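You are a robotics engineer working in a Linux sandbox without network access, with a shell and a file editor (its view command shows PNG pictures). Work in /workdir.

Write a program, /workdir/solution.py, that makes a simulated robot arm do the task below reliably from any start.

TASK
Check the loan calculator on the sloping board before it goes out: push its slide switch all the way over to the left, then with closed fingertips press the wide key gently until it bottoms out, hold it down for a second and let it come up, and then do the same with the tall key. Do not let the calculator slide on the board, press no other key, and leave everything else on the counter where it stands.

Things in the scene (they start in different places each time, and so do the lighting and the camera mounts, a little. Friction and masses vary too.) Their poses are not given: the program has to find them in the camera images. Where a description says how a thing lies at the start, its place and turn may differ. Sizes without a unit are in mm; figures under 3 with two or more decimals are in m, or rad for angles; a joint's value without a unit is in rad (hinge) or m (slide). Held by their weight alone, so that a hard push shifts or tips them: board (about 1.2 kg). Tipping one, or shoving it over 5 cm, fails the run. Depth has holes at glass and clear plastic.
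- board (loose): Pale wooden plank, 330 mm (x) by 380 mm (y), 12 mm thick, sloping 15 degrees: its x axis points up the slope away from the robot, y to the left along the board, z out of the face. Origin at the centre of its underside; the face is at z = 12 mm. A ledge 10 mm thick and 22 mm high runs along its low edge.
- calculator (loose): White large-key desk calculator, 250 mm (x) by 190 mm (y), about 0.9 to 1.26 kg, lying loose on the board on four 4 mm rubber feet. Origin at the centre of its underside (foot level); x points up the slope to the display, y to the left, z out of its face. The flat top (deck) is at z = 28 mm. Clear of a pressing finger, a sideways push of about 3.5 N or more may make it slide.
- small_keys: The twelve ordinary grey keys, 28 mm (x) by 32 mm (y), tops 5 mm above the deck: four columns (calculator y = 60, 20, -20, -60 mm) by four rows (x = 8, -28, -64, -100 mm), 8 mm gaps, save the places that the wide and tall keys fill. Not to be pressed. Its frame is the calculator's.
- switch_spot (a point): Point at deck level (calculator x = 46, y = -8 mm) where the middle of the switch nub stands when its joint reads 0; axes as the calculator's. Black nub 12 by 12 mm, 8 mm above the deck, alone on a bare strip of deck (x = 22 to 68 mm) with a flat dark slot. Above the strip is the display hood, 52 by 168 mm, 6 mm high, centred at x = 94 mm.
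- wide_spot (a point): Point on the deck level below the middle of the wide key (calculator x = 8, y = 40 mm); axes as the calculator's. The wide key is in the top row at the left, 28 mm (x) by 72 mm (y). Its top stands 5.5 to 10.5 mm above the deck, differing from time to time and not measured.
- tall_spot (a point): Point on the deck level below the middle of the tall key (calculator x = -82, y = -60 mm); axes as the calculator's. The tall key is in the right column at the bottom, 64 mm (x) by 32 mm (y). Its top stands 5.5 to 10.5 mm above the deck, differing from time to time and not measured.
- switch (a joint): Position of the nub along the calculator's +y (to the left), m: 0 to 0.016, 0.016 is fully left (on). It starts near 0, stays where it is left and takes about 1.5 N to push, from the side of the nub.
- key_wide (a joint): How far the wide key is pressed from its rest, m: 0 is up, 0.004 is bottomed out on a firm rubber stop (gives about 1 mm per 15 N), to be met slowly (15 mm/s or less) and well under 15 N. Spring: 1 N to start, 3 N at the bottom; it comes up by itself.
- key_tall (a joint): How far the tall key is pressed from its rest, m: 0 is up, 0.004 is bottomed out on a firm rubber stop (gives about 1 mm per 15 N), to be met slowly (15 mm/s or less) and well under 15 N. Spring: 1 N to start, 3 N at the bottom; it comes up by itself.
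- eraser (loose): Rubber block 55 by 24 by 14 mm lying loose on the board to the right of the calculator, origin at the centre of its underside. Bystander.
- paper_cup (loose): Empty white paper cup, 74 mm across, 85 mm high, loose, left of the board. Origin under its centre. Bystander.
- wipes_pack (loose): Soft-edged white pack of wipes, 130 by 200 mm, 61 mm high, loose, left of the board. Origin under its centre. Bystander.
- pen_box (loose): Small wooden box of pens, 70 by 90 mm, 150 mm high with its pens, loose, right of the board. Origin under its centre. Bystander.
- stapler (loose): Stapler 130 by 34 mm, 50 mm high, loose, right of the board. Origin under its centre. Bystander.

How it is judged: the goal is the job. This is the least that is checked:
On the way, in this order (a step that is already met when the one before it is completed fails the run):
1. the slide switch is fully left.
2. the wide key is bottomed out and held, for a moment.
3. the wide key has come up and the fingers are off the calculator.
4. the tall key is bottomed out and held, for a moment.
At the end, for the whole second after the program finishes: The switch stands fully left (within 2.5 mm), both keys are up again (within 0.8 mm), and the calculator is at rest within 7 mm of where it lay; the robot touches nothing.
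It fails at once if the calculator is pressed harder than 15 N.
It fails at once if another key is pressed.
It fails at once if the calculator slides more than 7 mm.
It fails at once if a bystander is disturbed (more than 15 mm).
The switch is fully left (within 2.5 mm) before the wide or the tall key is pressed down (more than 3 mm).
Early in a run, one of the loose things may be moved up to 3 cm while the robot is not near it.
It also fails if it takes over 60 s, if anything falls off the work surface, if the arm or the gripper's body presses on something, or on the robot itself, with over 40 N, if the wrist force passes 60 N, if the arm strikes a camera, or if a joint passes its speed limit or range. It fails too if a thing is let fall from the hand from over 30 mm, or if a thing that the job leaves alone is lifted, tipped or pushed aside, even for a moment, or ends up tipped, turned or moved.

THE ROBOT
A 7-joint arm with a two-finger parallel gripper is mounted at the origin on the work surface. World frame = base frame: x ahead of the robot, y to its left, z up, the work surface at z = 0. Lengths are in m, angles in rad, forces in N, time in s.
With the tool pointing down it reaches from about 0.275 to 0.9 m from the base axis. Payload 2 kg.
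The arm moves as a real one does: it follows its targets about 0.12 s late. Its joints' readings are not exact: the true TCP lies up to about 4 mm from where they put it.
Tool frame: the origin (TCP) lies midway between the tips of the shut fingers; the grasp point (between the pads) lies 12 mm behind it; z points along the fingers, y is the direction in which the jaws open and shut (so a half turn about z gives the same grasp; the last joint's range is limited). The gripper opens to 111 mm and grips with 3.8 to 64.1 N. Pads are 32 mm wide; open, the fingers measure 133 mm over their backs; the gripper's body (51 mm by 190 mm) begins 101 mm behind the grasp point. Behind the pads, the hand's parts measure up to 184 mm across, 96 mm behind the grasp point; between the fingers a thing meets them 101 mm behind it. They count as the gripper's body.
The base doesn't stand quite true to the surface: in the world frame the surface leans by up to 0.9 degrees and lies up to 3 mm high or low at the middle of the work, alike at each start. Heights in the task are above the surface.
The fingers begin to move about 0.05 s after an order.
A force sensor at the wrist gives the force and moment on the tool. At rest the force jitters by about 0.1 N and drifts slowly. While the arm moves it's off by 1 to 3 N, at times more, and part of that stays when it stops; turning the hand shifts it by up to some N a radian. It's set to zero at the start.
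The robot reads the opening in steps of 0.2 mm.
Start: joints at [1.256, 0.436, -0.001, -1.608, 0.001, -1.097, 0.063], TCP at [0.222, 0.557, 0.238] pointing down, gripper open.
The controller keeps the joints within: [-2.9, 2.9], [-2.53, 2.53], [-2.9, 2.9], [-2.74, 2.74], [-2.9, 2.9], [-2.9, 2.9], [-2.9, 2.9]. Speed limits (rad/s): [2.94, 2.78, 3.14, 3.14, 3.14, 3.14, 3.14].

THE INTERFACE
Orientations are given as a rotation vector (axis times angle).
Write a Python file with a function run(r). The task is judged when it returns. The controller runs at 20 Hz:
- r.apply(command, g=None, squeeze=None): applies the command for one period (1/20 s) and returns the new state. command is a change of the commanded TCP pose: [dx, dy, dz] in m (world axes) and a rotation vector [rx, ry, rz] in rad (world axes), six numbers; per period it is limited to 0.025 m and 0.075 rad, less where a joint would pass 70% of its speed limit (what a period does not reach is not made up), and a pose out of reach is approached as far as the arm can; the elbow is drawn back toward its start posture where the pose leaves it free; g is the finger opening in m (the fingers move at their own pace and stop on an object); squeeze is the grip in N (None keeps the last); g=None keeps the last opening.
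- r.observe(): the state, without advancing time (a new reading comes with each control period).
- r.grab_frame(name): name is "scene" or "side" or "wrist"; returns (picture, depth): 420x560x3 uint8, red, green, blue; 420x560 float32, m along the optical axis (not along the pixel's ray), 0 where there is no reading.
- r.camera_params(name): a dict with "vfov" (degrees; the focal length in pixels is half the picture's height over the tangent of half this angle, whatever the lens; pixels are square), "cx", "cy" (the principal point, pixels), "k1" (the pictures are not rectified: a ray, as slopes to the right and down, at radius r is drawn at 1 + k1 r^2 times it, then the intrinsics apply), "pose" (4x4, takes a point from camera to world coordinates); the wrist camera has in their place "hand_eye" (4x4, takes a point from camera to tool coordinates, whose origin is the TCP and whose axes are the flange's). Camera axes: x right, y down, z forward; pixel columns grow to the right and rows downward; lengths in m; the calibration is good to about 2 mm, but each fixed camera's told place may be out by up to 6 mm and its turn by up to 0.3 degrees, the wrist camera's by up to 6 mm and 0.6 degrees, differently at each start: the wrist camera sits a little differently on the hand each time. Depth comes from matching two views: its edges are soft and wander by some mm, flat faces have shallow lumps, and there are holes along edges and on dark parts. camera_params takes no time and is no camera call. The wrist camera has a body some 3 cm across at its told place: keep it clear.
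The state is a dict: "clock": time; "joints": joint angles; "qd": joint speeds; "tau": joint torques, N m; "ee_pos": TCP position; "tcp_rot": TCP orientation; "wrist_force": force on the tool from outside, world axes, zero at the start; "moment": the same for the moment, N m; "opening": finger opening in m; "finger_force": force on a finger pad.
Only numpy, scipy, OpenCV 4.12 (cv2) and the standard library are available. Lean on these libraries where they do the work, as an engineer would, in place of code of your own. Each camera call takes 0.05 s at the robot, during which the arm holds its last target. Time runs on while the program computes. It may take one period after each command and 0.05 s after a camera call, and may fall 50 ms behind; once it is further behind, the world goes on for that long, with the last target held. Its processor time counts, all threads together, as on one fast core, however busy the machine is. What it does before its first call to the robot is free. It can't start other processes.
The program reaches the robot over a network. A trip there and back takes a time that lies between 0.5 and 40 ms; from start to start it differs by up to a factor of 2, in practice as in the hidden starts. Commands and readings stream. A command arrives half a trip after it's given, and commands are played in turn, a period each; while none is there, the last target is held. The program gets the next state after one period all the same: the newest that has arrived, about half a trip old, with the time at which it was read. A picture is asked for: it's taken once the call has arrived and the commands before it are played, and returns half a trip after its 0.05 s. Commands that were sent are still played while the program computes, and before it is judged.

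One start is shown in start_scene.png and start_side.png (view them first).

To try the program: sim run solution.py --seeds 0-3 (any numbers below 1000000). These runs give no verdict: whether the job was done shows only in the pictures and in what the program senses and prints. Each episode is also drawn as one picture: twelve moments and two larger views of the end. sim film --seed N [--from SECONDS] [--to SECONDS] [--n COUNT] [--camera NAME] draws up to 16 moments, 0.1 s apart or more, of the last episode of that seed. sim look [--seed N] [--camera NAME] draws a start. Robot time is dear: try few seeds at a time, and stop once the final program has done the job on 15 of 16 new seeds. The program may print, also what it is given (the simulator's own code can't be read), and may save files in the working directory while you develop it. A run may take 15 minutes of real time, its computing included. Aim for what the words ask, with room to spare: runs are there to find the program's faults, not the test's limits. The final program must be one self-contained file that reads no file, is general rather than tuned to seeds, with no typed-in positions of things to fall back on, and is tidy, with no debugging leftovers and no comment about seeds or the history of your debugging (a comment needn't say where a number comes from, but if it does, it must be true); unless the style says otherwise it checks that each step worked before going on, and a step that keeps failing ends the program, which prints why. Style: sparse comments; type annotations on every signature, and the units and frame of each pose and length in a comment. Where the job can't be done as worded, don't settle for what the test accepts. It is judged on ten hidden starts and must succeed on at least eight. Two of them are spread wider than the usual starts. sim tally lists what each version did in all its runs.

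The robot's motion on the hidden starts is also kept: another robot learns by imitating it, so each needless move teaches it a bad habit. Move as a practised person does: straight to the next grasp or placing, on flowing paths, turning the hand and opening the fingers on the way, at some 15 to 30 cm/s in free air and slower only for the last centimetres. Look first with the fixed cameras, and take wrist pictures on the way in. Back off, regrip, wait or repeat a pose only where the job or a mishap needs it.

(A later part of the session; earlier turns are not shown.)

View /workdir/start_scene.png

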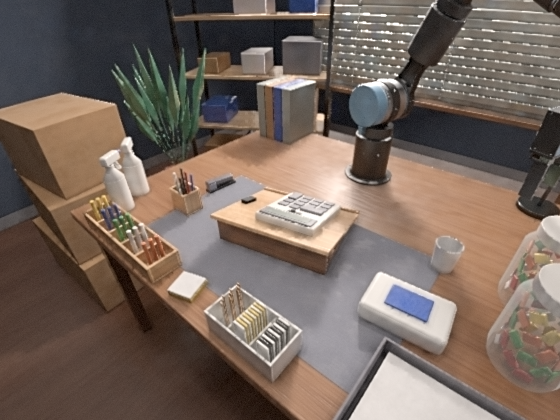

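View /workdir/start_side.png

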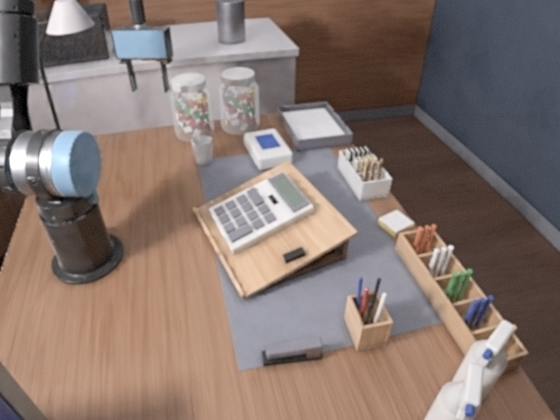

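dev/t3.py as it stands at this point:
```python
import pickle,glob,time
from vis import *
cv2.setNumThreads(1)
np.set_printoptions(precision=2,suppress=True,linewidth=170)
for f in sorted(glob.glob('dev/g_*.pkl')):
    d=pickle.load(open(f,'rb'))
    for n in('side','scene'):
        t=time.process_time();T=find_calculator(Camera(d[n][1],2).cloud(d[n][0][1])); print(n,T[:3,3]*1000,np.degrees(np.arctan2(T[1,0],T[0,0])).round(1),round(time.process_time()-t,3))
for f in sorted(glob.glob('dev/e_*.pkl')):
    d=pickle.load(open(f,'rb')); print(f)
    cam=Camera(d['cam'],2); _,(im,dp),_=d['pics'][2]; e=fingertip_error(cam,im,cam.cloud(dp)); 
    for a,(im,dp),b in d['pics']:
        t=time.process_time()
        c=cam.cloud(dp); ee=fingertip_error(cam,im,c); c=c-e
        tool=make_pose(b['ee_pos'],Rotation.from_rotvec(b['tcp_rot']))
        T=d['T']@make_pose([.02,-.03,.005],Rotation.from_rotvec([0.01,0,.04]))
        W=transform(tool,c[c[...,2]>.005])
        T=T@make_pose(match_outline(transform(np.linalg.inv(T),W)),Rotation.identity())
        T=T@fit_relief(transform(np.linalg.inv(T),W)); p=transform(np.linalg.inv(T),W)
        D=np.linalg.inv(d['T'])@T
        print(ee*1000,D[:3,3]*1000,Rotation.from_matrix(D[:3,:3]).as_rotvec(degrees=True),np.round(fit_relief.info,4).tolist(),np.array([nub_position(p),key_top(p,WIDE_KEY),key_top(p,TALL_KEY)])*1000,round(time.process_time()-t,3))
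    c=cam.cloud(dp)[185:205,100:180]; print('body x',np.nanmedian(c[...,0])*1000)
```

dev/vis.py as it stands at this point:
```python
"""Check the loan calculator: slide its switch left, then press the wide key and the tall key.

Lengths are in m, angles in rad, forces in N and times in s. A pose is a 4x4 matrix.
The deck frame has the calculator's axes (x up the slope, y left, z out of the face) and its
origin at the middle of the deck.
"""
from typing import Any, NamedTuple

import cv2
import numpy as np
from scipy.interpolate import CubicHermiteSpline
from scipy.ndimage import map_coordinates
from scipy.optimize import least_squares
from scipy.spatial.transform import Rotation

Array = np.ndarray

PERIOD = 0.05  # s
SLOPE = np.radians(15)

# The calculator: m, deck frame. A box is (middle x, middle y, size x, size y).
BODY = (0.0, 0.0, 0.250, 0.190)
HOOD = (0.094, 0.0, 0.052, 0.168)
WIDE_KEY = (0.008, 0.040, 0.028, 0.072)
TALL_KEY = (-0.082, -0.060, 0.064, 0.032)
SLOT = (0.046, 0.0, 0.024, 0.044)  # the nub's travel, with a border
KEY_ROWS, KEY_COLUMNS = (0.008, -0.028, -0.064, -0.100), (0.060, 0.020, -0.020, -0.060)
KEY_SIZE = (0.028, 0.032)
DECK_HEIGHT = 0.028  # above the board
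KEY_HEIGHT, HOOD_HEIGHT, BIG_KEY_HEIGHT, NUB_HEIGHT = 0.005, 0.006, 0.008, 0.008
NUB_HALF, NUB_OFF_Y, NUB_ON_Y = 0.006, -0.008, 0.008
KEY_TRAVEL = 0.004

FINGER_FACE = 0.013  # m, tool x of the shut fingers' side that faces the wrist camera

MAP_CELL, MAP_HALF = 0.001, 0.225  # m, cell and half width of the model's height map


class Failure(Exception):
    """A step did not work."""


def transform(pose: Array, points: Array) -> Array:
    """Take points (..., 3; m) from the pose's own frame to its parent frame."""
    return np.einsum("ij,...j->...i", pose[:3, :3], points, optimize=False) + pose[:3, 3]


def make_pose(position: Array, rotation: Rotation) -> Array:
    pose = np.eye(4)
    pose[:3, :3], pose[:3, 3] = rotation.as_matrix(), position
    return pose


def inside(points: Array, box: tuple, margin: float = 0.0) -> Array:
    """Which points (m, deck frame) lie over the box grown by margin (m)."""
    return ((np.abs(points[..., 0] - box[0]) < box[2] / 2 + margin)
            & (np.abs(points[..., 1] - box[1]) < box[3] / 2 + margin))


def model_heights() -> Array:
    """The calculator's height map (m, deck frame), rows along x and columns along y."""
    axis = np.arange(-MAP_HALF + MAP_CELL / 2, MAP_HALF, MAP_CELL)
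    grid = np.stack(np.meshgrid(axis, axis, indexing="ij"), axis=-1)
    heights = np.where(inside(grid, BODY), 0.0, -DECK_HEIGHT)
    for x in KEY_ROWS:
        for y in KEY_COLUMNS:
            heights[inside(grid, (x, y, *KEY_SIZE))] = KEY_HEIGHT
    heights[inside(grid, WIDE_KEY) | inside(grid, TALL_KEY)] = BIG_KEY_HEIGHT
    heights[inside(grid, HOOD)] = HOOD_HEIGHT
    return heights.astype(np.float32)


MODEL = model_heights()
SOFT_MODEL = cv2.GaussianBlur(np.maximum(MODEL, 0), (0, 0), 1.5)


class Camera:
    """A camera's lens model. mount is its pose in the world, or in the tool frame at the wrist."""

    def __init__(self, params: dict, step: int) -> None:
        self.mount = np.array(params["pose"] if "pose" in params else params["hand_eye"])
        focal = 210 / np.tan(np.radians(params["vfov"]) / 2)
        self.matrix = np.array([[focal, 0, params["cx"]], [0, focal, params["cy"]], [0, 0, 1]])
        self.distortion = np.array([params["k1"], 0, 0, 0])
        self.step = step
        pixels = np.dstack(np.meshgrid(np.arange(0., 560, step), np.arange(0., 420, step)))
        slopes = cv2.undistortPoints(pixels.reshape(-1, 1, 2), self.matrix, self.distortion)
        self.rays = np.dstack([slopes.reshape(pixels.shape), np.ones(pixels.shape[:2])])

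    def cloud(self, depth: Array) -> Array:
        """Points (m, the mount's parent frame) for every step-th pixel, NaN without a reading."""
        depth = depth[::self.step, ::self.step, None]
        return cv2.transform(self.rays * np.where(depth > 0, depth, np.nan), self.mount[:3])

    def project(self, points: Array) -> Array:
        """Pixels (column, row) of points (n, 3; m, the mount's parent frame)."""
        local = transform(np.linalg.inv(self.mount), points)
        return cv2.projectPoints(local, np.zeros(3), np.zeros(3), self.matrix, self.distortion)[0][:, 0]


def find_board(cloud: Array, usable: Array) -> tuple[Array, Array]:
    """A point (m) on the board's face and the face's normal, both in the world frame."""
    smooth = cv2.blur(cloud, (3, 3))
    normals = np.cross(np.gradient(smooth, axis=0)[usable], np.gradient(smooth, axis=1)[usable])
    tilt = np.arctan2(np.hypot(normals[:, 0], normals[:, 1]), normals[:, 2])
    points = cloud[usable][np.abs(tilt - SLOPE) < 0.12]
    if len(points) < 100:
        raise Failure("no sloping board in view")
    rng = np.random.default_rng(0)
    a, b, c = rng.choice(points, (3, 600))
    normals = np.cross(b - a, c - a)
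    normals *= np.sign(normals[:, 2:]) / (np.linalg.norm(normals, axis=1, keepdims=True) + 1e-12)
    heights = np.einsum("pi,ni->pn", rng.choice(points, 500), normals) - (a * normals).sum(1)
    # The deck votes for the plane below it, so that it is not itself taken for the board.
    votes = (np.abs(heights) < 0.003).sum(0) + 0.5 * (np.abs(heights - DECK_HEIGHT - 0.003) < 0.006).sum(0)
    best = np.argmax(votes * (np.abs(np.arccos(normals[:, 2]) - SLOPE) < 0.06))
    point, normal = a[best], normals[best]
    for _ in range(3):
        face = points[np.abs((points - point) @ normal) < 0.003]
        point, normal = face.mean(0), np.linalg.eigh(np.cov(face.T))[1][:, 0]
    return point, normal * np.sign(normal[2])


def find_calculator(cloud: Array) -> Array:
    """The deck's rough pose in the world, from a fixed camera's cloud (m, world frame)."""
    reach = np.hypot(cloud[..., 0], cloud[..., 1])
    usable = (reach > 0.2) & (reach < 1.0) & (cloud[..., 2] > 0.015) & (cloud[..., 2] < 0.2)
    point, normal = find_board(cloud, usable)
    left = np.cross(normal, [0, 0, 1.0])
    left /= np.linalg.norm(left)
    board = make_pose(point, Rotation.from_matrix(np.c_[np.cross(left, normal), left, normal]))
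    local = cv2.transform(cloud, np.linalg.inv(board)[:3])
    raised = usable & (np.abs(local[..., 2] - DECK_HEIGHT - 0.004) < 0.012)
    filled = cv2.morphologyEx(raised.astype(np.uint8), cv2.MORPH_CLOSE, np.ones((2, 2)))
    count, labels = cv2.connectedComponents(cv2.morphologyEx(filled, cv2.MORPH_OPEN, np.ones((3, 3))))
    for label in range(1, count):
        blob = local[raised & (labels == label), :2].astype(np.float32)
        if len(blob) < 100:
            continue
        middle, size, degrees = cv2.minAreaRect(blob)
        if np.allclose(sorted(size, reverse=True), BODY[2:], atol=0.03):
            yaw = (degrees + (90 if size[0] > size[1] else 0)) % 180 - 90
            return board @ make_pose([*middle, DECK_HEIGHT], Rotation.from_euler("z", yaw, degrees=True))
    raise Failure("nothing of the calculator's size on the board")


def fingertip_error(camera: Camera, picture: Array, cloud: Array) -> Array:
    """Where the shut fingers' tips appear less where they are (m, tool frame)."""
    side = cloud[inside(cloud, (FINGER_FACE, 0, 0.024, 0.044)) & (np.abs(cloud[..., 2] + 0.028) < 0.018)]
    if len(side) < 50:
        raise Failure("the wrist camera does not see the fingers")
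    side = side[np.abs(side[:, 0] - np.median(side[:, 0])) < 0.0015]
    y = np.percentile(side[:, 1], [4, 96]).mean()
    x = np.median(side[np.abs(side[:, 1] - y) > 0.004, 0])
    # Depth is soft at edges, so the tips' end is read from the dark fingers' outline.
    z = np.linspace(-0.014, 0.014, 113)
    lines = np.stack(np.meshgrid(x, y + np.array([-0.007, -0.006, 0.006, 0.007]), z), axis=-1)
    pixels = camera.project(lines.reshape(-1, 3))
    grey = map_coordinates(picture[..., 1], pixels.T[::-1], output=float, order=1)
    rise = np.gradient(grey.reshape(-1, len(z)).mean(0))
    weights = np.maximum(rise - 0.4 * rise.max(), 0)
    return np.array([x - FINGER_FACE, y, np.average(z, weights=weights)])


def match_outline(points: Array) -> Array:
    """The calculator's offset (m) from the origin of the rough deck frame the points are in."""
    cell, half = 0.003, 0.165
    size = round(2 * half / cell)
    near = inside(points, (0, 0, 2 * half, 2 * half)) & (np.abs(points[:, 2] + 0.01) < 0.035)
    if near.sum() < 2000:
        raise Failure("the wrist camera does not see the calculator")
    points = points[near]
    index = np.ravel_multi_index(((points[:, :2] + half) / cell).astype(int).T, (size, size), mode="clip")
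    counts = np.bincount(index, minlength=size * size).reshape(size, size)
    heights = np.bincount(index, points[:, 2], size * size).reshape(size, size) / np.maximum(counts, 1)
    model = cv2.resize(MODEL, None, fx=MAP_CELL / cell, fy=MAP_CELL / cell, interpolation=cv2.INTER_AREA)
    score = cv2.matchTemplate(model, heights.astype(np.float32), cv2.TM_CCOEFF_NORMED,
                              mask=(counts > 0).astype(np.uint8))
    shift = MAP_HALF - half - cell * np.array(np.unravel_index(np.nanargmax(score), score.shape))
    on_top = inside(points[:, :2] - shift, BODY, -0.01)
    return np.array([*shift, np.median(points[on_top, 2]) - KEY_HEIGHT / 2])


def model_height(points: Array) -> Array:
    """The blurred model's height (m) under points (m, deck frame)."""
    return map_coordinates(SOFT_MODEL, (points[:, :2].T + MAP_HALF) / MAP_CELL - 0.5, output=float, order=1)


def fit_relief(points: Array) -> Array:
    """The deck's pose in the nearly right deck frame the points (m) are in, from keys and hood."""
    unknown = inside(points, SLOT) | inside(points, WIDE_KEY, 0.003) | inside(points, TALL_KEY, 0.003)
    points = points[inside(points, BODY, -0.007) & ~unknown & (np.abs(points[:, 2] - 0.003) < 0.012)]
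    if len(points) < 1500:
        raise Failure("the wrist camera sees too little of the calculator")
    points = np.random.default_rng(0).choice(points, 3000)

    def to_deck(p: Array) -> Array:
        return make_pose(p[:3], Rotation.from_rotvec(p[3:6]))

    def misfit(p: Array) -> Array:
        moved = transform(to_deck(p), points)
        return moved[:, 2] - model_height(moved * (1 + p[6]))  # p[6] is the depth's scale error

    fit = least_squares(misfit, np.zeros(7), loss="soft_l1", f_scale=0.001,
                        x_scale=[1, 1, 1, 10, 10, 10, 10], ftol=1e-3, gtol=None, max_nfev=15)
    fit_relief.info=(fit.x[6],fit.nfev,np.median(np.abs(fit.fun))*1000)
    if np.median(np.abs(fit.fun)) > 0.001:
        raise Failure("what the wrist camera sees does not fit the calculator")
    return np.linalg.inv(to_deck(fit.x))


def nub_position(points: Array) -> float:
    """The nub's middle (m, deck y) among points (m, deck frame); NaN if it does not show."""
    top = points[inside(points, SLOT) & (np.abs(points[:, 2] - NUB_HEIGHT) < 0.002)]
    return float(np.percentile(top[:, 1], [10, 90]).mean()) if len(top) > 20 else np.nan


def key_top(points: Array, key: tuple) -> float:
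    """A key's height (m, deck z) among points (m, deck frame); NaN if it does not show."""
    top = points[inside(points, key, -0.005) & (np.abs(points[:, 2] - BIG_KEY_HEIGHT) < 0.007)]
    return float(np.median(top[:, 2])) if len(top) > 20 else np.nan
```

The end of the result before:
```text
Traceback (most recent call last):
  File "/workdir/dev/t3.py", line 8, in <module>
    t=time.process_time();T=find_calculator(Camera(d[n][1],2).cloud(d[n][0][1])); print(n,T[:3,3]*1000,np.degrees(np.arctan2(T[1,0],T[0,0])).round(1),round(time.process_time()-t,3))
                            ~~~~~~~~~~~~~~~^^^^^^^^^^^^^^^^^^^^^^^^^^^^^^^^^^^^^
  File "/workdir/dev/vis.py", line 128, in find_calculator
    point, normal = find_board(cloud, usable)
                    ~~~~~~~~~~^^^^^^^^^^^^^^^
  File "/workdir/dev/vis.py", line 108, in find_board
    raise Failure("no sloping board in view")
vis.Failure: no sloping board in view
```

```bash
cd /workdir; sed -i 's/cv2.blur(cloud, (3, 3))/cv2.GaussianBlur(cloud, (3, 3), 2)/' dev/vis.py; python3 dev/t3.py
```

```text
side [550.75 -76.07  80.96] 3.9 0.019
scene [553.77 -54.85  87.84] 3.8 0.015
side [545.03 -24.79  85.59] 3.8 0.014
scene [546.16   1.53  84.09] 4.2 0.011
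side [530.11  10.16  88.93] -9.9 0.013
scene [525.75  29.92  85.22] -10.4 0.013
side [612.74  47.66  88.17] 2.2 0.012
scene [618.62  62.84  87.37] 2.6 0.011
side [584.97 -55.37  88.18] -11.7 0.013
scene [586.15 -31.08  92.22] -11.6 0.013
dev/e_52797.pkl
[-2.04  2.36 -0.27] [-5.67 -6.37 -0.34] [-0.28  0.03 -0.67] [-0.0044, 11.0, 0.5735] [ nan 9.95  nan] 0.055
[-2.05  2.39 -0.41] [-5.67 -6.1  -0.42] [-0.28  0.02 -0.67] [-0.0033, 8.0, 0.5586] [-4.58  9.84  9.51] 0.063
[-2.04  2.29 -0.43] [-5.92 -5.93 -0.4 ] [-0.19  0.06 -0.67] [-0.0019, 10.0, 0.5496] [-7.33  9.84  9.58] 0.065
[-2.05  2.4  -0.48] [-6.3  -5.93 -0.39] [-0.18  0.01 -0.64] [-0.0027, 9.0, 0.5535] [-7.06  9.85  9.68] 0.064
[-1.99  2.3   0.19] [-6.36 -5.98 -0.31] [-0.28  0.04 -0.67] [-0.0023, 10.0, 0.5488] [-3.98  9.9   9.45] 0.072
body x 20.47759140626834
dev/e_54411.pkl
[-0.21 -2.8  -2.54] [-4.89  8.26  0.78] [-0.12 -0.35  0.61] [-0.0012, 7.0, 0.5863] [ nan 5.56  nan] 0.05
[-0.35 -2.76 -2.09] [-5.15  8.6   0.3 ] [-0.02 -0.34  0.77] [0.0006, 9.0, 0.548] [-6.83  5.49  7.98] 0.063
[-0.38 -2.79 -2.04] [-5.4   8.94  0.05] [ 0.04 -0.33  0.89] [-0.0008, 10.0, 0.522] [-7.25  5.58  8.  ] 0.073
[-0.22 -2.89 -2.46] [-5.38  9.03 -0.12] [ 0.05 -0.35  0.81] [-0.0006, 10.0, 0.5246] [-6.77  5.55  8.08] 0.069
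[-0.24 -2.77 -2.7 ] [-5.3   9.15 -0.02] [ 0.01 -0.36  0.85] [-0.0008, 8.0, 0.5008] [-7.6   5.51  8.01] 0.057
body x 22.834731408940616
dev/e_55359.pkl
[-0.92  2.57 -3.87] [-1.69  0.67 -0.67] [-0.28  0.28 -0.76] [-0.0028, 9.0, 0.56] [ nan 7.49  nan] 0.062
[-0.89  2.65 -4.36] [-2.07  1.   -1.06] [-0.24  0.3  -0.74] [-0.0008, 11.0, 0.5451] [-4.85  7.33  7.27] 0.071
[-0.82  2.62 -4.29] [-1.85  1.27 -1.23] [-0.27  0.35 -0.43] [-0.0007, 9.0, 0.5373] [-5.66  7.37  7.11] 0.063
[-0.83  2.5  -4.22] [-1.67  1.55 -1.27] [-0.24  0.31 -0.51] [-0.0003, 9.0, 0.5384] [-5.54  7.33  7.2 ] 0.057
[-0.87  2.54 -3.44] [-1.57  1.42 -1.25] [-0.23  0.32 -0.62] [-0.0011, 9.0, 0.5442] [-5.54  7.29  7.29] 0.054
body x 21.830985198409156
```

```bash
cd /workdir; python3 - <<'E'
s=open('dev/vis.py').read()
s=s.replace("FINGER_FACE = 0.013 ","FINGER_FACE = 0.016 ").replace("import CubicHermiteSpline","import BPoly")
s=s.replace("from typing import Any, NamedTuple","from typing import Any, Iterator")
s=s.replace("    fit_relief.info=(fit.x[6],fit.nfev,np.median(np.abs(fit.fun))*1000)\n","").replace("np.abs(fit.fun)) > 0.001:","np.abs(fit.fun)) > 0.0013:")
s=s.replace("(FINGER_FACE, 0, 0.024, 0.044)","(FINGER_FACE, 0, 0.028, 0.044)")
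a=s.index("def nub_position"); b=s.index("def key_top")
s=s[:a]+'''def nub_position(points: Array) -> float:
    """The nub's middle (m, deck y), from its left edge among points (m, deck frame); NaN if unseen."""
    top = points[inside(points, SLOT) & (np.abs(points[:, 2] - NUB_HEIGHT) < 0.003)]
    return float(np.percentile(top[:, 1], 97)) - NUB_HALF if len(top) > 12 else np.nan


'''+s[b:]
s+='''

class Arm:
    """Streams TCP targets (m, world frame) with the fingers shut and keeps the newest readings."""

    def __init__(self, robot: Any) -> None:
        self.robot = robot
        self.state = robot.observe()
        self.target = np.array(self.state["ee_pos"])
        self.rotation = Rotation.from_rotvec(self.state["tcp_rot"])
        self.speed = 0.0  # m/s, of the target
        self.forces = [np.array(self.state["wrist_force"])]

    def pose(self) -> Array:
        """The TCP's pose in the world, as read."""
        return make_pose(self.state["ee_pos"], Rotation.from_rotvec(self.state["tcp_rot"]))

    def force(self, count: int = 1) -> Array:
        """The mean of the last wrist force readings (N, world axes)."""
        return np.mean(self.forces[-count:], axis=0)

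    def step(self, shift: Array, turn: Array = np.zeros(3)) -> None:
        """Shift (m) and turn (rad) the target, in world axes, for one period."""
        self.state = self.robot.apply(np.r_[shift, turn], g=0.0, squeeze=20.0)
        self.target = self.target + shift
        self.rotation = Rotation.from_rotvec(turn) * self.rotation
        self.speed = np.linalg.norm(shift) / PERIOD
        self.forces.append(np.array(self.state["wrist_force"]))

    def follow(self, controls: Array, speed: float, end_speed: float = 0.0,
               rotation: Rotation | None = None, ramp: float = 0.5) -> Iterator[None]:
        """Run along a Bezier curve from the target (controls: m, world frame), yielding each period.

        The speed (m/s) is eased in and out over ramp (s), and the hand turns to rotation on the way.
        """
        curve = BPoly(np.vstack([self.target, controls])[:, None], [0, 1])(np.linspace(0, 1, 200))
        arc = np.r_[0, np.cumsum(np.linalg.norm(np.diff(curve, axis=0), axis=1))]
        turn = np.zeros(3) if rotation is None else (rotation * self.rotation.inv()).as_rotvec()
        duration = arc[-1] / speed + ramp * (1 - (self.speed + end_speed) / (2 * speed))
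        count = int(np.ceil(max(duration, np.linalg.norm(turn) / 0.5) / PERIOD))
        phase = (np.arange(count) + 0.5) / count
        share = min(0.5, ramp / (count * PERIOD))
        speeds = np.full(count, speed)
        for rim_speed, nearness in ((self.speed, phase), (end_speed, 1 - phase)):
            speeds += (rim_speed - speed) * np.cos(np.pi / 2 * np.minimum(nearness / share, 1)) ** 2
        turns = np.sin(np.pi * phase) ** 2
        for distance, part in zip(np.cumsum(speeds) / speeds.sum() * arc[-1], turns / turns.sum()):
            point = np.array([np.interp(distance, arc, axis) for axis in curve.T])
            self.step(point - self.target, part * turn)
            yield


class Job:
    """The check itself. Points and forces are in the deck frame (m, N) unless noted."""

    def __init__(self, robot: Any) -> None:
        self.robot = robot
        self.arm = Arm(robot)
        self.wrist = Camera(robot.camera_params("wrist"), 2)
        self.tip_error = np.zeros(3)  # m, tool frame
        self.deck = self.survey()  # pose in the world
        self.points = np.empty((0, 3))  # from the last wrist picture

    def survey(self) -> Array:
        """The deck's rough pose in the world, from the fixed cameras."""
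        poses, reasons = [], []
        for name in ("side", "scene") * 3:
            cloud = Camera(self.robot.camera_params(name), 2).cloud(self.robot.grab_frame(name)[1])
            try:
                poses.append(find_calculator(cloud))
            except Failure as failure:
                reasons.append(f"{name} camera: {failure}")
            if poses and name == "scene":
                poses = np.array(poses)
                return make_pose(poses[:, :3, 3].mean(0), Rotation.from_matrix(poses[:, :3, :3]).mean())
        raise Failure("; ".join(reasons[-2:]))

    def look(self, search: bool = False, calibrate: bool = False) -> None:
        """Refit the deck's pose to a wrist picture.

        search looks some cm around the last pose; calibrate needs bare deck behind the fingertips.
        """
        picture, depth = self.robot.grab_frame("wrist")
        self.arm.state = self.robot.observe()
        cloud = self.wrist.cloud(depth)
        if calibrate:
            self.tip_error = fingertip_error(self.wrist, picture, cloud)
        cloud -= self.tip_error
        cloud = cloud[(cloud[..., 2] > -0.012) & ~inside(cloud, (0, 0, 0.044, 0.030))]
        points = transform(np.linalg.inv(self.deck) @ self.arm.pose(), cloud)
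        shift = match_outline(points) if search else np.zeros(3)
        change = make_pose(shift, Rotation.identity()) @ fit_relief(points - shift)
        self.deck = self.deck @ change
        self.points = transform(np.linalg.inv(change), points)

    def local(self, point: Array) -> Array:
        """A point (m, world frame) in the deck frame."""
        return transform(np.linalg.inv(self.deck), point)

    def tip(self) -> Array:
        return self.local(self.arm.state["ee_pos"])

    def force(self, count: int = 1) -> Array:
        return self.arm.force(count) @ self.deck[:3, :3]

    def creep(self, velocity: Array) -> None:
        """Move the target for one period at a velocity (m/s, deck axes)."""
        self.arm.step(self.deck[:3, :3] @ velocity * PERIOD)

    def follow(self, controls: list, speed: float, end_speed: float = 0.0, ramp: float = 0.5) -> Iterator[None]:
        """Arm.follow, squaring the hand to the deck: tool x along deck y, tool z into the deck."""
        x, y, z = self.deck[:3, :3].T
        return self.arm.follow(transform(self.deck, np.array(controls)), speed, end_speed,
                               Rotation.from_matrix(np.c_[y, x, -z]), ramp)

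    def move(self, controls: list, speed: float, end_speed: float = 0.0, ramp: float = 0.5) -> None:
        for _ in self.follow(controls, speed, end_speed, ramp):
            pass

    def approach(self) -> None:
        """Fly in to HOVER, finding the calculator with the wrist camera on the way."""
        heading = np.array([0, -0.04, -0.015])
        self.move([LOOKOUT - 3 * heading, LOOKOUT], FLYING, 0.14, ramp=0.6)
        self.look(search=True)
        self.move([self.local(self.arm.target) + heading, HOVER + 0.03 * UP, HOVER], 0.17)
        for _ in range(3):
            self.look(search=True, calibrate=True)
            if np.linalg.norm(self.tip() - HOVER) < 0.013:
                return
            self.move([HOVER], 0.1)
        raise Failure("the calculator is not where it was just seen")

    def push_switch(self) -> None:
        """From HOVER, drop in beside the nub and push it left until its end stop is felt."""
        corner = np.array([*HOVER[:2], PUSH_HEIGHT])
        rest = self.force(4)
        for _ in self.follow([corner, corner, corner + 0.006 * LEFT], 0.06, 0.02, ramp=0.3):
            if (self.force() - rest)[2] > 3:
                raise Failure("touched")
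        stop_y = NUB_ON_Y - NUB_HALF - FINGER_FACE
        rest = self.force(4)
        while True:
            to_go = stop_y - self.local(self.arm.target)[1]
            push = (rest - self.force(2))[1]
            if push > 2.8 or to_go < -0.004:
                break
            self.creep(LEFT * np.clip(4 * to_go, 0.004, 0.02))

    def hop_to(self, key: tuple, height: float, lean: Array) -> None:
        """Rise, leaning away from what was touched, and arc over to just above a key of that height (m)."""
        here = self.local(self.arm.target)
        self.move([[*(here + lean)[:2], 0.04], [*key[:2], 0.04], [*key[:2], height + 0.005]], 0.17, ramp=0.45)

    def press(self, key: tuple, height: float) -> None:
        """From just above a key of that height (m), press it to its stop and hold it there."""
        for _ in range(3):
            self.creep(-0.012 * UP)
        rest = self.force(4)
        held = 0
        while held < 24:
            load = (self.force() - rest)[2]
            held = held + 1 if load > 4.5 else 0
            if self.tip()[2] < height - KEY_TRAVEL - 0.004:
                raise Failure("no stop")
            self.creep(-UP * np.clip(0.0015 * (6 - load), -0.01, 0.009))
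        print("pressed", self.tip() * 1000, height * 1000)

    def run(self) -> None:
        self.approach()
        wide, tall = key_top(self.points, WIDE_KEY), key_top(self.points, TALL_KEY)
        print(self.tip_error * 1000, nub_position(self.points), wide, tall)
        self.push_switch()
        self.hop_to(WIDE_KEY, wide, -0.008 * LEFT)
        self.look()
        print(nub_position(self.points))
        self.press(WIDE_KEY, wide)
        self.hop_to(TALL_KEY, tall, np.zeros(3))
        self.look()
        self.press(TALL_KEY, tall)
        self.move([self.local(self.arm.target) + 0.06 * UP], 0.15)
        self.look()
        print(nub_position(self.points), key_top(self.points, WIDE_KEY), key_top(self.points, TALL_KEY))


def run(r: Any) -> None:
    cv2.setNumThreads(1)
    try:
        Job(r).run()
    except Failure as failure:
        print(f"Stopped: {failure}")
'''
s=s.replace('''MAP_CELL, MAP_HALF''','''# Motion: m, deck frame.
LEFT, UP = np.array([0, 1.0, 0]), np.array([0, 0, 1.0])
LOOKOUT = np.array([SLOT[0], 0.050, 0.110])  # TCP for the first wrist picture
HOVER = np.array([SLOT[0], NUB_OFF_Y - NUB_HALF - FINGER_FACE - 0.012, 0.028])  # TCP beside the nub
PUSH_HEIGHT = 0.003
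FLYING = 0.28  # m/s

MAP_CELL, MAP_HALF''',1)
open('solution.py','w').write(s)
E
cat > dev/wrap.txt <<'E'

import pickle as _pk
_run=run
_L={'log':[],'looks':[],'pics':[]}
_look=Job.look; _step=Arm.step
def look(self,*a,**k):
    _L['job']=self
    _look(self,*a,**k); _L['looks'].append((len(_L['log']),self.deck.copy(),self.tip_error.copy(),nub_position(self.points),key_top(self.points,WIDE_KEY),key_top(self.points,TALL_KEY)))
def step(self,*a,**k):
    _step(self,*a,**k); _L['log'].append((self.target.copy(),self.state))
Job.look=look; Arm.step=step
class _R:
    def __init__(s,r): s.r=r
    def __getattr__(s,n): return getattr(s.r,n)
    def grab_frame(s,n):
        f=s.r.grab_frame(n); _L['pics'].append((n,f,s.r.camera_params(n),s.r.observe())); return f
def run(r):
    try: _run(_R(r))
    finally:
        _L.pop('job',None); k='%05d'%(r.camera_params('side')['pose'][0][3]*1e7%1e5)
        _pk.dump(_L,open(f'/workdir/dev/r_{k}.pkl','wb')); print('log',k)
E
cat > dev/dump.py <<'E'
import pickle,sys,numpy as np
np.set_printoptions(precision=2,suppress=True,linewidth=170,floatmode='fixed')
L=pickle.load(open(f'dev/r_{sys.argv[1]}.pkl','rb')); T=L['looks'][1][1]; R=T[:3,:3]
for i,(p,s) in enumerate(L['log']):
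    for l in L['looks']:
        if l[0]==i: print('LOOK',(l[1][:3,3]-T[:3,3])@R*1000,np.array(l[3:])*1000)
    if i>=L['looks'][1][0]-4: print('%.2f'%s['clock'],(p-T[:3,3])@R*1000,(s['ee_pos']-T[:3,3])@R*1000,s['wrist_force']@R)
E
cat solution.py dev/wrap.txt > dev/w.py; sim run dev/w.py --seeds 0-1
```

```text
seed 0: stopped at 60.00 s: out of time (60.0 s)
  peaks (forces smoothed over 0.04 s; joint_speed as a share of its limit): {'wrist_N': 11.46, 'joint_speed': 0.35}
  printed:
    [-3.82353865  2.48064445 -3.94483454] -0.006271798759952494 0.007278883481960917 0.007073793434304115
    0.00856102598064762
seed 1: stopped at 60.00 s: out of time (60.0 s)
  peaks (forces smoothed over 0.04 s; joint_speed as a share of its limit): {'wrist_N': 12.2, 'joint_speed': 0.29}
  printed:
    [-3.34259926 -2.65416584 -2.15395119] -0.007404108737721724 0.005598682920072028 0.008106915294739548
    0.008721600167742087
seed 0 drawn, picture: /workdir/pics/film_11_0.png
seed 1 drawn, picture: /workdir/pics/film_11_1.png
2 run
```

```bash
cd /workdir; ls dev; python3 - <<'E'
s=open('solution.py').read()
s=s.replace('''        held = 0
        while held < 24:
            load = (self.force() - rest)[2]
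            held = held + 1 if load > 4.5 else 0
''','''        for _ in range(100):
            load = (self.force() - rest)[2]
            if load > 4:
                break
''').replace('''np.clip(0.0015 * (6 - load), -0.01, 0.009))
''','''np.clip(0.0015 * (5 - load), 0.002, 0.009))
        for _ in range(24):
            self.creep(0 * UP)
''')
open('solution.py','w').write(s)
E
cat solution.py dev/wrap.txt > dev/w.py; sim run dev/w.py --seeds 0 | tee dev/out; python3 dev/dump.py $(grep -oP 'log \K\d+' dev/out)
```

```text
dump.py
e_52797.pkl
e_54411.pkl
e_55359.pkl
ex.py
g_1799218375120.pkl
g_1799218375192.pkl
g_1799218375195.pkl
g_1799218378784.pkl
g_1799218378881.pkl
grab.py
lib.py
show.py
show2.py
t1.py
t2.py
t3.py
v.png
vis.py
w.py
wrap.txt
seed 0: ran (16.4 s)
  peaks (forces smoothed over 0.04 s; joint_speed as a share of its limit): {'wrist_N': 8.43, 'joint_speed': 0.35}
  printed:
    [-3.82353865  2.48064445 -3.94483454] -0.006271798759952494 0.007278883481960917 0.007073793434304115
    0.00856102598064762
    pressed [ 9.65214275 40.85946576  5.96917636] 7.278883481960917
    pressed [-81.54077143 -61.47319448   5.98181801] 7.073793434304116
    0.007207671936458247 0.007335931763987915 0.00715273101680117
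    log 59162
seed 0 drawn, picture: /workdir/pics/film_12_0.png
1 run
LOOK [  2.22 -12.19   2.06] [ nan 7.32 7.47]
3.53 [ 48.12 -54.20  31.78] [ 47.76 -52.56  39.00] [-2.04  0.27 -0.91]
3.58 [ 48.12 -54.27  30.59] [ 47.54 -53.61  35.08] [-2.42  0.07 -0.21]
3.63 [ 48.12 -54.27  30.15] [ 47.61 -53.85  32.44] [-2.95  0.11 -0.92]
3.68 [ 48.12 -54.27  30.10] [ 47.98 -53.65  31.04] [-2.24  0.80 -0.18]
LOOK [0.00 0.00 0.00] [-6.27  7.28  7.07]
3.80 [ 48.12 -54.23  30.01] [ 48.68 -53.60  30.60] [-2.46  0.47  0.20]
3.85 [ 48.08 -54.04  29.59] [ 48.78 -53.63  30.60] [-2.52  0.49  0.28]
3.90 [ 48.01 -53.59  28.60] [ 48.94 -53.66  30.61] [-2.59  0.27  0.06]
3.95 [ 47.88 -52.84  26.95] [ 49.31 -53.75  30.60] [-2.65  0.57  0.27]
4.00 [ 47.70 -51.83  24.72] [ 49.97 -53.66  30.45] [-2.64  0.89  0.68]
4.05 [ 47.50 -50.67  22.16] [ 50.35 -53.19  29.58] [-2.22  0.55  0.73]
4.10 [ 47.30 -49.48  19.56] [ 50.17 -52.36  27.77] [-2.24  0.14  0.75]
4.15 [ 47.09 -48.28  16.97] [ 49.67 -51.15  25.19] [-2.24  0.48  0.63]
4.20 [ 46.89 -47.06  14.39] [ 48.95 -49.75  22.12] [-2.04  0.24  0.78]
4.25 [ 46.69 -45.81  11.82] [ 48.20 -48.35  18.93] [-2.06  0.02  0.71]
4.30 [ 46.49 -44.50   9.28] [ 47.67 -46.97  15.88] [-2.18  0.32  0.21]
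4.35 [ 46.30 -43.08   6.84] [ 47.22 -45.63  12.99] [-2.79  0.09 -0.23]
4.40 [ 46.14 -41.53   4.78] [ 46.93 -44.38  10.34] [-2.78  0.78  0.36]
4.45 [ 46.04 -39.82   3.49] [ 46.72 -43.06   7.93] [-2.05  0.51 -0.14]
4.50 [ 46.01 -38.22   3.07] [ 46.48 -41.57   5.84] [-2.17  0.17  0.19]
4.55 [ 46.00 -36.99   3.01] [ 46.26 -39.78   4.26] [-1.97  0.63 -0.10]
4.60 [ 46.00 -36.00   3.00] [ 46.21 -37.78   3.35] [-2.17  0.61  0.02]
4.65 [ 46.00 -35.00   3.00] [ 46.43 -35.89   3.04] [-2.30  0.67  0.18]
4.70 [ 46.00 -34.00   3.00] [ 46.57 -34.52   2.90] [-2.40  0.74  0.55]
4.75 [ 46.00 -33.00   3.00] [ 46.58 -33.58   2.83] [-2.40  0.21  0.58]
4.80 [ 46.00 -32.00   3.00] [ 46.53 -32.89   2.84] [-2.46  0.46  0.04]
4.85 [ 46.00 -31.00   3.00] [ 46.37 -32.20   2.87] [-2.48  0.03  0.11]
4.90 [ 46.00 -30.00   3.00] [ 46.33 -31.46   3.00] [-2.30  0.36  0.15]
4.95 [ 46.00 -29.00   3.00] [ 46.38 -30.66   3.17] [-2.24  0.55 -0.00]
5.00 [ 46.00 -28.00   3.00] [ 46.47 -29.76   3.31] [-2.47  0.36  0.23]
5.05 [ 46.00 -27.00   3.00] [ 46.53 -28.85   3.44] [-2.47  0.35  0.39]
5.10 [ 46.00 -26.00   3.00] [ 46.58 -27.88   3.51] [-2.69  0.47  0.14]
5.15 [ 46.00 -25.00   3.00] [ 46.58 -27.08   3.55] [-3.11 -1.03 -0.73]
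5.20 [ 46.00 -24.00   3.00] [ 46.59 -26.36   3.60] [-2.73 -1.41 -1.06]
5.25 [ 46.00 -23.00   3.00] [ 46.58 -25.45   3.59] [-2.65 -1.80 -0.49]
5.30 [ 46.00 -22.00   3.00] [ 46.58 -24.42   3.57] [-2.02 -1.28 -0.86]
5.35 [ 46.00 -21.00   3.00] [ 46.58 -23.35   3.58] [-1.96 -0.94 -0.29]
5.40 [ 46.00 -20.00   3.00] [ 46.58 -22.23   3.58] [-2.37 -0.81 -0.98]
5.45 [ 46.00 -19.00   3.00] [ 46.61 -21.19   3.59] [-2.29 -1.28 -0.47]
5.50 [ 46.00 -18.00   3.00] [ 46.58 -20.12   3.58] [-2.53 -1.30 -0.91]
5.55 [ 46.00 -17.20   3.00] [ 46.60 -19.07   3.58] [-1.96 -1.21 -0.40]
5.60 [ 46.00 -16.56   3.00] [ 46.61 -18.06   3.59] [-2.40 -1.15 -0.73]
5.65 [ 46.00 -16.05   3.00] [ 46.60 -17.15   3.59] [-2.37 -0.89 -0.54]
5.70 [ 46.00 -15.64   3.00] [ 46.61 -16.37   3.60] [-2.30 -1.13 -0.80]
5.75 [ 46.00 -15.31   3.00] [ 46.60 -15.80   3.58] [-2.00 -1.34 -0.78]
5.80 [ 46.00 -15.05   3.00] [ 46.60 -15.34   3.59] [-2.06 -1.01 -0.85]
5.85 [ 46.00 -14.84   3.00] [ 46.61 -15.02   3.59] [-2.01 -1.05 -0.92]
5.90 [ 46.00 -14.64   3.00] [ 46.62 -14.80   3.61] [-1.98 -1.19 -0.74]
5.95 [ 46.00 -14.44   3.00] [ 46.61 -14.62   3.60] [-1.79 -1.27 -0.87]
6.00 [ 46.00 -14.24   3.00] [ 46.59 -14.46   3.59] [-1.56 -1.16 -0.75]
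6.05 [ 46.00 -14.04   3.00] [ 46.58 -14.30   3.59] [-1.96 -1.14 -0.75]
6.10 [ 46.00 -13.84   3.00] [ 46.60 -14.15   3.61] [-1.70 -0.78 -0.84]
6.15 [ 46.00 -13.64   3.00] [ 46.61 -13.92   3.61] [-1.73 -1.11 -1.02]
6.20 [ 46.00 -13.44   3.00] [ 46.62 -13.70   3.61] [-1.70 -1.05 -0.85]
6.25 [ 46.00 -13.24   3.00] [ 46.61 -13.66   3.62] [-1.95 -2.29 -1.20]
6.30 [ 46.00 -13.04   3.00] [ 46.62 -13.65   3.65] [-1.90 -2.71 -1.57]
6.35 [ 46.00 -13.09   3.25] [ 46.59 -13.59   3.64] [-1.64 -3.28 -1.66]
6.40 [ 45.99 -13.24   3.98] [ 46.51 -13.44   3.66] [-2.29 -3.05 -1.99]
6.45 [ 45.93 -13.50   5.61] [ 46.40 -13.29   3.76] [-2.40 -2.09 -2.71]
6.50 [ 45.70 -13.74   8.47] [ 46.33 -13.22   4.25] [-2.17 -2.13 -2.71]
6.55 [ 45.01 -13.54  12.67] [ 46.06 -13.04   5.44] [-2.49 -2.14 -2.78]
6.60 [ 43.41 -12.13  17.90] [ 45.68 -12.92   7.68] [-2.07 -1.82 -2.24]
6.65 [40.60 -8.81 23.21] [ 44.89 -12.63  11.22] [-1.68  0.04 -0.72]
6.70 [36.72 -3.65 27.54] [ 43.56 -11.62  15.95] [-0.90 -0.29 -0.07]
6.75 [32.26  2.70 30.40] [41.55 -9.49 21.33] [-1.77 -0.43  0.54]
6.80 [27.65  9.50 31.82] [38.70 -5.66 26.56] [-2.05 -0.46  0.53]
6.85 [23.05 16.46 31.93] [34.62  0.04 30.76] [-1.30 -0.51  1.41]
6.90 [18.59 23.33 30.75] [30.31  7.05 33.42] [-2.40  0.07  2.59]
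6.95 [14.60 29.54 28.31] [26.05 14.52 34.49] [-2.56  0.48  1.62]
7.00 [11.46 34.50 24.81] [21.82 22.02 34.03] [-2.38  0.85  1.06]
7.05 [ 9.41 37.75 20.77] [17.79 28.94 32.20] [-2.75  0.56  1.13]
7.10 [ 8.41 39.34 17.05] [14.62 34.73 29.42] [-2.45  1.63  1.25]
7.15 [ 8.08 39.88 14.39] [12.31 38.88 25.69] [-2.29  1.48  1.24]
7.20 [ 8.01 39.99 12.90] [10.60 41.16 21.43] [-2.42  1.84  0.21]
7.25 [ 8.00 40.00 12.34] [ 9.20 41.55 17.42] [-2.71  1.13 -0.77]
7.30 [ 8.00 40.00 12.28] [ 8.18 41.02 14.35] [-2.54  0.40 -0.40]
LOOK [-1.08 -0.56 -1.35] [8.56 7.59  nan]
7.42 [ 8.00 40.00 11.68] [ 7.58 39.31 11.91] [-2.72  0.54  0.06]
7.47 [ 8.00 40.00 11.08] [ 7.86 38.93 11.91] [-2.54  0.14  0.12]
7.52 [ 7.99 39.99 10.48] [ 8.23 38.92 11.87] [-2.11  0.32  0.20]
7.57 [ 7.99 39.99 10.12] [ 8.59 39.12 11.77] [-2.01  0.53  0.21]
7.62 [ 7.99 39.99  9.76] [ 8.88 39.39 11.70] [-2.03  0.65  0.28]
7.67 [ 7.99 39.99  9.41] [ 9.08 39.60 11.56] [-2.09  0.72 -0.08]
7.72 [ 7.99 39.99  9.03] [ 9.10 39.77 11.24] [-1.81  0.70  0.16]
7.77 [ 7.99 39.99  8.66] [ 9.07 39.85 10.84] [-1.95  0.68  0.18]
7.82 [ 7.99 39.99  8.30] [ 8.95 39.96 10.31] [-1.91  0.77  0.15]
7.87 [ 7.99 39.99  7.94] [ 8.81 40.03  9.79] [-1.94  0.52  0.36]
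7.92 [ 7.99 39.99  7.59] [ 8.71 40.17  9.27] [-1.87  1.08  0.36]
7.97 [ 7.98 39.98  7.25] [ 8.62 40.24  8.79] [-2.33  0.54  0.65]
8.02 [ 7.98 39.98  6.92] [ 8.66 40.26  8.40] [-2.26  0.09  1.59]
8.07 [ 7.98 39.98  6.66] [ 8.67 40.28  8.04] [-2.12  0.57  1.70]
8.12 [ 7.98 39.98  6.42] [ 8.68 40.27  7.74] [-2.14  0.62  1.87]
8.17 [ 7.98 39.98  6.18] [ 8.66 40.25  7.44] [-2.29  0.54  2.03]
8.22 [ 7.98 39.98  5.96] [ 8.69 40.27  7.19] [-2.35  0.50  2.27]
8.27 [ 7.98 39.98  5.76] [ 8.66 40.26  6.94] [-2.21  0.64  2.31]
8.32 [ 7.98 39.98  5.56] [ 8.66 40.26  6.73] [-2.15  0.57  2.56]
8.37 [ 7.98 39.98  5.37] [ 8.68 40.29  6.51] [-2.34  0.22  2.55]
8.42 [ 7.98 39.98  5.19] [ 8.69 40.29  6.31] [-2.25  0.47  2.82]
8.47 [ 7.98 39.98  5.03] [ 8.69 40.26  6.12] [-2.35  0.43  2.94]
8.52 [ 7.98 39.98  4.87] [ 8.68 40.27  5.94] [-2.30  0.47  2.82]
8.57 [ 7.98 39.98  4.71] [ 8.68 40.28  5.76] [-2.00  0.47  2.93]
8.62 [ 7.98 39.98  4.55] [ 8.67 40.27  5.59] [-2.35  0.14  3.10]
8.67 [ 7.98 39.98  4.41] [ 8.69 40.28  5.44] [-2.31  0.25  3.05]
8.72 [ 7.98 39.98  4.27] [ 8.65 40.24  5.26] [-2.06  0.32  3.30]
8.77 [ 7.98 39.98  4.14] [ 8.63 40.26  5.11] [-1.98  0.37  3.12]
8.82 [ 7.98 39.97  4.00] [ 8.67 40.28  4.96] [-2.23  0.62  3.12]
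8.87 [ 7.97 39.97  3.86] [ 8.66 40.26  4.82] [-2.11  0.51  3.29]
8.92 [ 7.97 39.97  3.73] [ 8.67 40.27  4.67] [-2.09  0.48  4.29]
8.97 [ 7.97 39.97  3.73] [ 8.70 40.27  4.58] [-2.22  0.50  5.56]
9.02 [ 7.97 39.97  3.73] [ 8.68 40.24  4.50] [-2.07  0.67  6.33]
9.07 [ 7.97 39.97  3.73] [ 8.72 40.26  4.48] [-2.26  0.55  6.44]
9.12 [ 7.97 39.97  3.73] [ 8.72 40.26  4.47] [-2.30  0.48  6.53]
9.17 [ 7.97 39.97  3.73] [ 8.69 40.27  4.46] [-2.25  0.54  6.68]
9.22 [ 7.97 39.97  3.73] [ 8.71 40.28  4.48] [-2.31  0.36  6.78]
9.27 [ 7.97 39.97  3.73] [ 8.69 40.26  4.46] [-2.05  0.43  6.68]
9.32 [ 7.97 39.97  3.73] [ 8.68 40.26  4.46] [-2.29  0.41  6.56]
9.37 [ 7.97 39.97  3.73] [ 8.72 40.25  4.47] [-2.13  0.24  6.52]
9.42 [ 7.97 39.97  3.73] [ 8.70 40.26  4.46] [-2.24  0.35  6.51]
9.47 [ 7.97 39.97  3.73] [ 8.71 40.27  4.46] [-2.24  0.22  6.68]
9.52 [ 7.97 39.97  3.73] [ 8.69 40.28  4.46] [-2.34  0.19  6.61]
9.57 [ 7.97 39.97  3.73] [ 8.73 40.29  4.47] [-2.18  0.26  6.80]
9.62 [ 7.97 39.97  3.73] [ 8.71 40.27  4.47] [-2.26  0.18  6.66]
9.67 [ 7.97 39.97  3.73] [ 8.68 40.27  4.46] [-2.54  0.15  6.66]
9.72 [ 7.97 39.97  3.73] [ 8.71 40.28  4.47] [-2.33  0.13  6.66]
9.77 [ 7.97 39.97  3.73] [ 8.71 40.28  4.47] [-2.42  0.21  6.82]
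9.82 [ 7.97 39.97  3.73] [ 8.74 40.29  4.47] [-2.23  0.10  6.57]
9.87 [ 7.97 39.97  3.73] [ 8.71 40.30  4.45] [-2.38  0.00  6.52]
9.92 [ 7.97 39.97  3.73] [ 8.73 40.30  4.46] [-2.28  0.03  6.72]
9.97 [ 7.97 39.97  3.73] [ 8.72 40.29  4.46] [-2.49 -0.08  6.54]
10.02 [ 7.97 39.97  3.73] [ 8.68 40.28  4.44] [-2.44 -0.06  6.88]
10.07 [ 7.97 39.97  3.73] [ 8.70 40.30  4.46] [-2.31 -0.26  6.86]
10.12 [ 7.97 39.97  3.73] [ 8.70 40.29  4.47] [-2.10 -0.29  6.79]
10.17 [ 7.97 39.97  3.79] [ 8.69 40.31  4.45] [-2.43 -0.06  6.86]
10.22 [ 7.97 39.96  4.33] [ 8.70 40.31  4.46] [-2.34 -0.23  6.76]
10.27 [ 7.87 39.86  5.76] [ 8.72 40.31  4.47] [-2.22 -0.01  6.60]
10.32 [ 7.42 39.37  8.32] [ 8.70 40.29  4.50] [-2.21 -0.43  6.18]
10.37 [ 6.14 37.95 11.85] [ 8.51 40.36  5.01] [-1.24 -1.16  2.72]
10.42 [ 3.63 35.20 15.76] [ 8.13 40.36  6.56] [-0.02  0.86  1.97]
10.47 [-0.06 31.14 19.44] [ 6.53 39.79  9.30] [-0.65  1.49 -0.32]
10.52 [-4.64 26.10 22.61] [ 3.58 37.93 12.94] [-2.16  1.24 -0.12]
10.57 [-9.74 20.50 25.16] [ 0.34 34.33 17.11] [-1.99  0.96  0.39]
10.62 [-15.00  14.72  27.12] [-3.40 28.96 21.34] [-1.92  0.44  0.55]
10.67 [-20.32   8.86  28.61] [-7.88 22.73 25.03] [-1.23  0.04  1.48]
10.72 [-25.69   2.95  29.70] [-13.15  16.48  27.85] [-2.09  0.24  1.97]
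10.77 [-31.09  -2.98  30.46] [-18.53  10.30  29.84] [-2.82  0.53  1.11]
10.82 [-36.50  -8.93  30.90] [-23.91   4.11  31.16] [-2.77 -0.10  0.74]
10.87 [-41.92 -14.89  31.05] [-29.39  -1.94  31.99] [-3.01  0.35  0.53]
10.92 [-47.35 -20.85  30.90] [-34.92  -7.93  32.48] [-1.82  0.10  0.00]
10.97 [-52.76 -26.80  30.44] [-40.44 -13.91  32.66] [-1.86  0.70  0.13]
11.02 [-58.15 -32.73  29.63] [-45.92 -19.86  32.59] [-2.05  0.16  0.62]
11.07 [-63.51 -38.62  28.43] [-51.35 -25.74  32.22] [-2.07  0.62 -0.09]
11.12 [-68.77 -44.40  26.73] [-56.70 -31.65  31.55] [-3.13  0.25  0.37]
11.17 [-73.60 -49.71  24.50] [-62.01 -37.53  30.51] [-3.08  1.21  0.30]
11.22 [-77.65 -54.17  21.77] [-67.14 -43.32  29.19] [-3.25  1.30 -0.41]
11.27 [-80.63 -57.44  18.69] [-71.75 -48.84  27.63] [-2.79  0.58  1.02]
11.32 [-82.37 -59.35  15.61] [-75.81 -53.85  25.56] [-3.10 -0.20  0.65]
11.37 [-83.05 -60.10  13.18] [-79.21 -57.89  22.92] [-3.18 -0.20  0.81]
11.42 [-83.20 -60.27  11.76] [-81.50 -60.61  19.90] [-3.17 -0.78 -0.17]
11.47 [-83.22 -60.28  11.22] [-82.87 -61.82  16.79] [-3.01 -0.05 -0.48]
11.52 [-83.22 -60.29  11.16] [-83.53 -61.81  14.20] [-2.59  0.20 -0.22]
LOOK [-1.45  2.08 -2.42] [7.94 7.40 7.37]
11.63 [-83.22 -60.28  10.56] [-83.83 -60.35  11.48] [-2.50  0.49  0.71]
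11.68 [-83.22 -60.28   9.96] [-83.37 -59.80  11.39] [-2.11  0.43  0.79]
11.73 [-83.23 -60.28   9.36] [-82.86 -59.50  11.35] [-1.83  0.21  0.43]
11.78 [-83.23 -60.28   8.98] [-82.49 -59.35  11.14] [-1.84  0.22  0.47]
11.83 [-83.23 -60.28   8.61] [-82.39 -59.30  10.75] [-2.26  0.42  0.27]
11.88 [-83.23 -60.28   8.22] [-82.49 -59.27  10.20] [-2.36  0.24  0.18]
11.93 [-83.23 -60.28   7.83] [-82.68 -59.23   9.60] [-1.75  0.19  0.24]
11.98 [-83.23 -60.28   7.44] [-82.85 -59.17   9.03] [-1.95  0.29  0.29]
12.03 [-83.23 -60.28   7.05] [-82.96 -59.16   8.52] [-2.40  0.12 -0.02]
12.08 [-83.24 -60.28   6.65] [-82.91 -59.16   8.07] [-2.25  0.61  1.25]
12.13 [-83.24 -60.28   6.33] [-82.89 -59.14   7.67] [-2.62  0.68  1.27]
12.18 [-83.24 -60.27   6.02] [-82.86 -59.16   7.29] [-2.64  0.80  1.56]
12.23 [-83.24 -60.27   5.73] [-82.84 -59.17   6.93] [-2.75  0.93  1.76]
12.28 [-83.24 -60.27   5.46] [-82.85 -59.18   6.60] [-3.00  1.12  1.87]
12.33 [-83.24 -60.27   5.19] [-82.86 -59.25   6.32] [-2.50  2.09  2.39]
12.38 [-83.24 -60.27   4.96] [-82.89 -59.36   6.06] [-2.64  2.93  2.52]
12.43 [-83.24 -60.27   4.74] [-82.86 -59.43   5.82] [-2.84  2.96  2.53]
12.48 [-83.24 -60.27   4.52] [-82.84 -59.49   5.59] [-2.44  2.64  2.73]
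12.53 [-83.24 -60.27   4.32] [-82.84 -59.56   5.38] [-2.40  2.98  2.77]
12.58 [-83.25 -60.27   4.12] [-82.81 -59.60   5.17] [-2.39  2.78  2.76]
12.63 [-83.25 -60.27   3.92] [-82.85 -59.65   4.97] [-2.58  3.31  3.18]
12.68 [-83.25 -60.27   3.75] [-82.83 -59.65   4.77] [-2.60  3.25  2.90]
12.73 [-83.25 -60.27   3.56] [-82.83 -59.64   4.57] [-2.76  3.46  3.10]
12.78 [-83.25 -60.27   3.38] [-82.83 -59.67   4.39] [-2.53  3.62  3.26]
12.83 [-83.25 -60.27   3.22] [-82.79 -59.69   4.21] [-2.44  3.63  3.40]
12.88 [-83.25 -60.27   3.07] [-82.79 -59.68   4.04] [-2.41  4.03  4.54]
12.93 [-83.25 -60.27   3.07] [-82.78 -59.69   3.89] [-2.65  4.30  5.83]
12.98 [-83.25 -60.27   3.07] [-82.76 -59.68   3.79] [-2.61  4.37  7.03]
13.03 [-83.25 -60.27   3.07] [-82.77 -59.69   3.74] [-2.58  4.45  7.37]
13.08 [-83.25 -60.27   3.07] [-82.76 -59.70   3.75] [-2.63  4.48  7.49]
13.13 [-83.25 -60.27   3.07] [-82.77 -59.70   3.76] [-2.76  4.57  7.46]
13.18 [-83.25 -60.27   3.07] [-82.75 -59.70   3.77] [-2.78  4.57  7.18]
13.23 [-83.25 -60.27   3.07] [-82.77 -59.71   3.77] [-2.78  4.51  7.03]
13.28 [-83.25 -60.27   3.07] [-82.76 -59.70   3.77] [-2.96  4.35  7.20]
13.33 [-83.25 -60.27   3.07] [-82.76 -59.72   3.77] [-3.02  4.59  7.09]
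13.38 [-83.25 -60.27   3.07] [-82.74 -59.71   3.76] [-2.91  4.57  7.08]
13.43 [-83.25 -60.27   3.07] [-82.73 -59.72   3.76] [-3.13  4.74  7.39]
13.48 [-83.25 -60.27   3.07] [-82.74 -59.71   3.76] [-3.10  4.79  7.29]
13.53 [-83.25 -60.27   3.07] [-82.73 -59.71   3.74] [-3.02  4.68  7.20]
13.58 [-83.25 -60.27   3.07] [-82.74 -59.71   3.75] [-3.08  4.79  7.41]
13.63 [-83.25 -60.27   3.07] [-82.75 -59.73   3.74] [-3.13  4.74  7.47]
13.68 [-83.25 -60.27   3.07] [-82.73 -59.72   3.75] [-3.04  4.83  7.43]
13.73 [-83.25 -60.27   3.07] [-82.74 -59.70   3.73] [-3.04  4.77  7.58]
13.78 [-83.25 -60.27   3.07] [-82.72 -59.74   3.75] [-3.19  4.95  7.52]
13.83 [-83.25 -60.27   3.07] [-82.74 -59.71   3.74] [-3.48  4.85  7.53]
13.88 [-83.25 -60.27   3.07] [-82.74 -59.72   3.74] [-3.28  4.75  7.33]
13.93 [-83.25 -60.27   3.07] [-82.72 -59.73   3.74] [-3.19  5.03  7.70]
13.98 [-83.25 -60.27   3.07] [-82.74 -59.72   3.72] [-3.36  4.88  7.62]
14.03 [-83.25 -60.27   3.07] [-82.70 -59.73   3.73] [-3.38  5.05  7.71]
14.08 [-83.25 -60.27   3.07] [-82.73 -59.72   3.72] [-3.37  4.87  7.68]
14.13 [-83.25 -60.27   3.11] [-82.74 -59.71   3.72] [-3.27  4.86  7.52]
14.18 [-83.25 -60.27   3.49] [-82.73 -59.74   3.73] [-3.26  4.81  7.53]
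14.23 [-83.24 -60.27   4.51] [-82.74 -59.72   3.78] [-3.15  4.76  7.36]
14.28 [-83.24 -60.28   6.40] [-82.81 -59.76   3.84] [-2.56  4.81  6.47]
14.33 [-83.23 -60.28   9.30] [-82.89 -59.74   4.20] [-2.16  3.34  2.84]
14.38 [-83.21 -60.29  13.23] [-82.99 -59.85   5.35] [-1.75  2.10  2.04]
14.43 [-83.20 -60.30  18.12] [-83.09 -59.99   7.68] [-1.95  1.23  0.03]
14.48 [-83.18 -60.31  23.77] [-83.38 -60.21  11.27] [-2.23  0.74 -0.10]
14.53 [-83.15 -60.33  29.91] [-83.57 -60.40  16.05] [-2.05  0.61 -0.06]
14.58 [-83.13 -60.34  36.23] [-83.42 -60.47  21.82] [-2.15  0.53 -1.00]
14.63 [-83.11 -60.35  42.37] [-82.95 -60.52  28.27] [-2.53  0.20 -0.34]
14.68 [-83.09 -60.37  48.02] [-82.39 -60.52  34.98] [-2.50  0.84  0.17]
14.73 [-83.07 -60.38  52.91] [-81.87 -60.46  41.56] [-2.46  0.34  0.65]
14.78 [-83.06 -60.39  56.84] [-81.42 -60.44  47.67] [-2.07  0.61  1.05]
14.83 [-83.05 -60.39  59.74] [-81.20 -60.40  52.94] [-2.84  0.68  0.55]
14.88 [-83.04 -60.40  61.63] [-81.06 -60.38  57.21] [-2.70  0.07  0.31]
14.93 [-83.04 -60.40  62.64] [-81.11 -60.31  60.32] [-2.32  0.49  0.46]
14.98 [-83.04 -60.40  63.02] [-81.31 -60.24  62.31] [-2.64  0.89  0.48]
15.03 [-83.04 -60.40  63.07] [-81.60 -60.18  63.32] [-2.38  0.46  0.66]
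```

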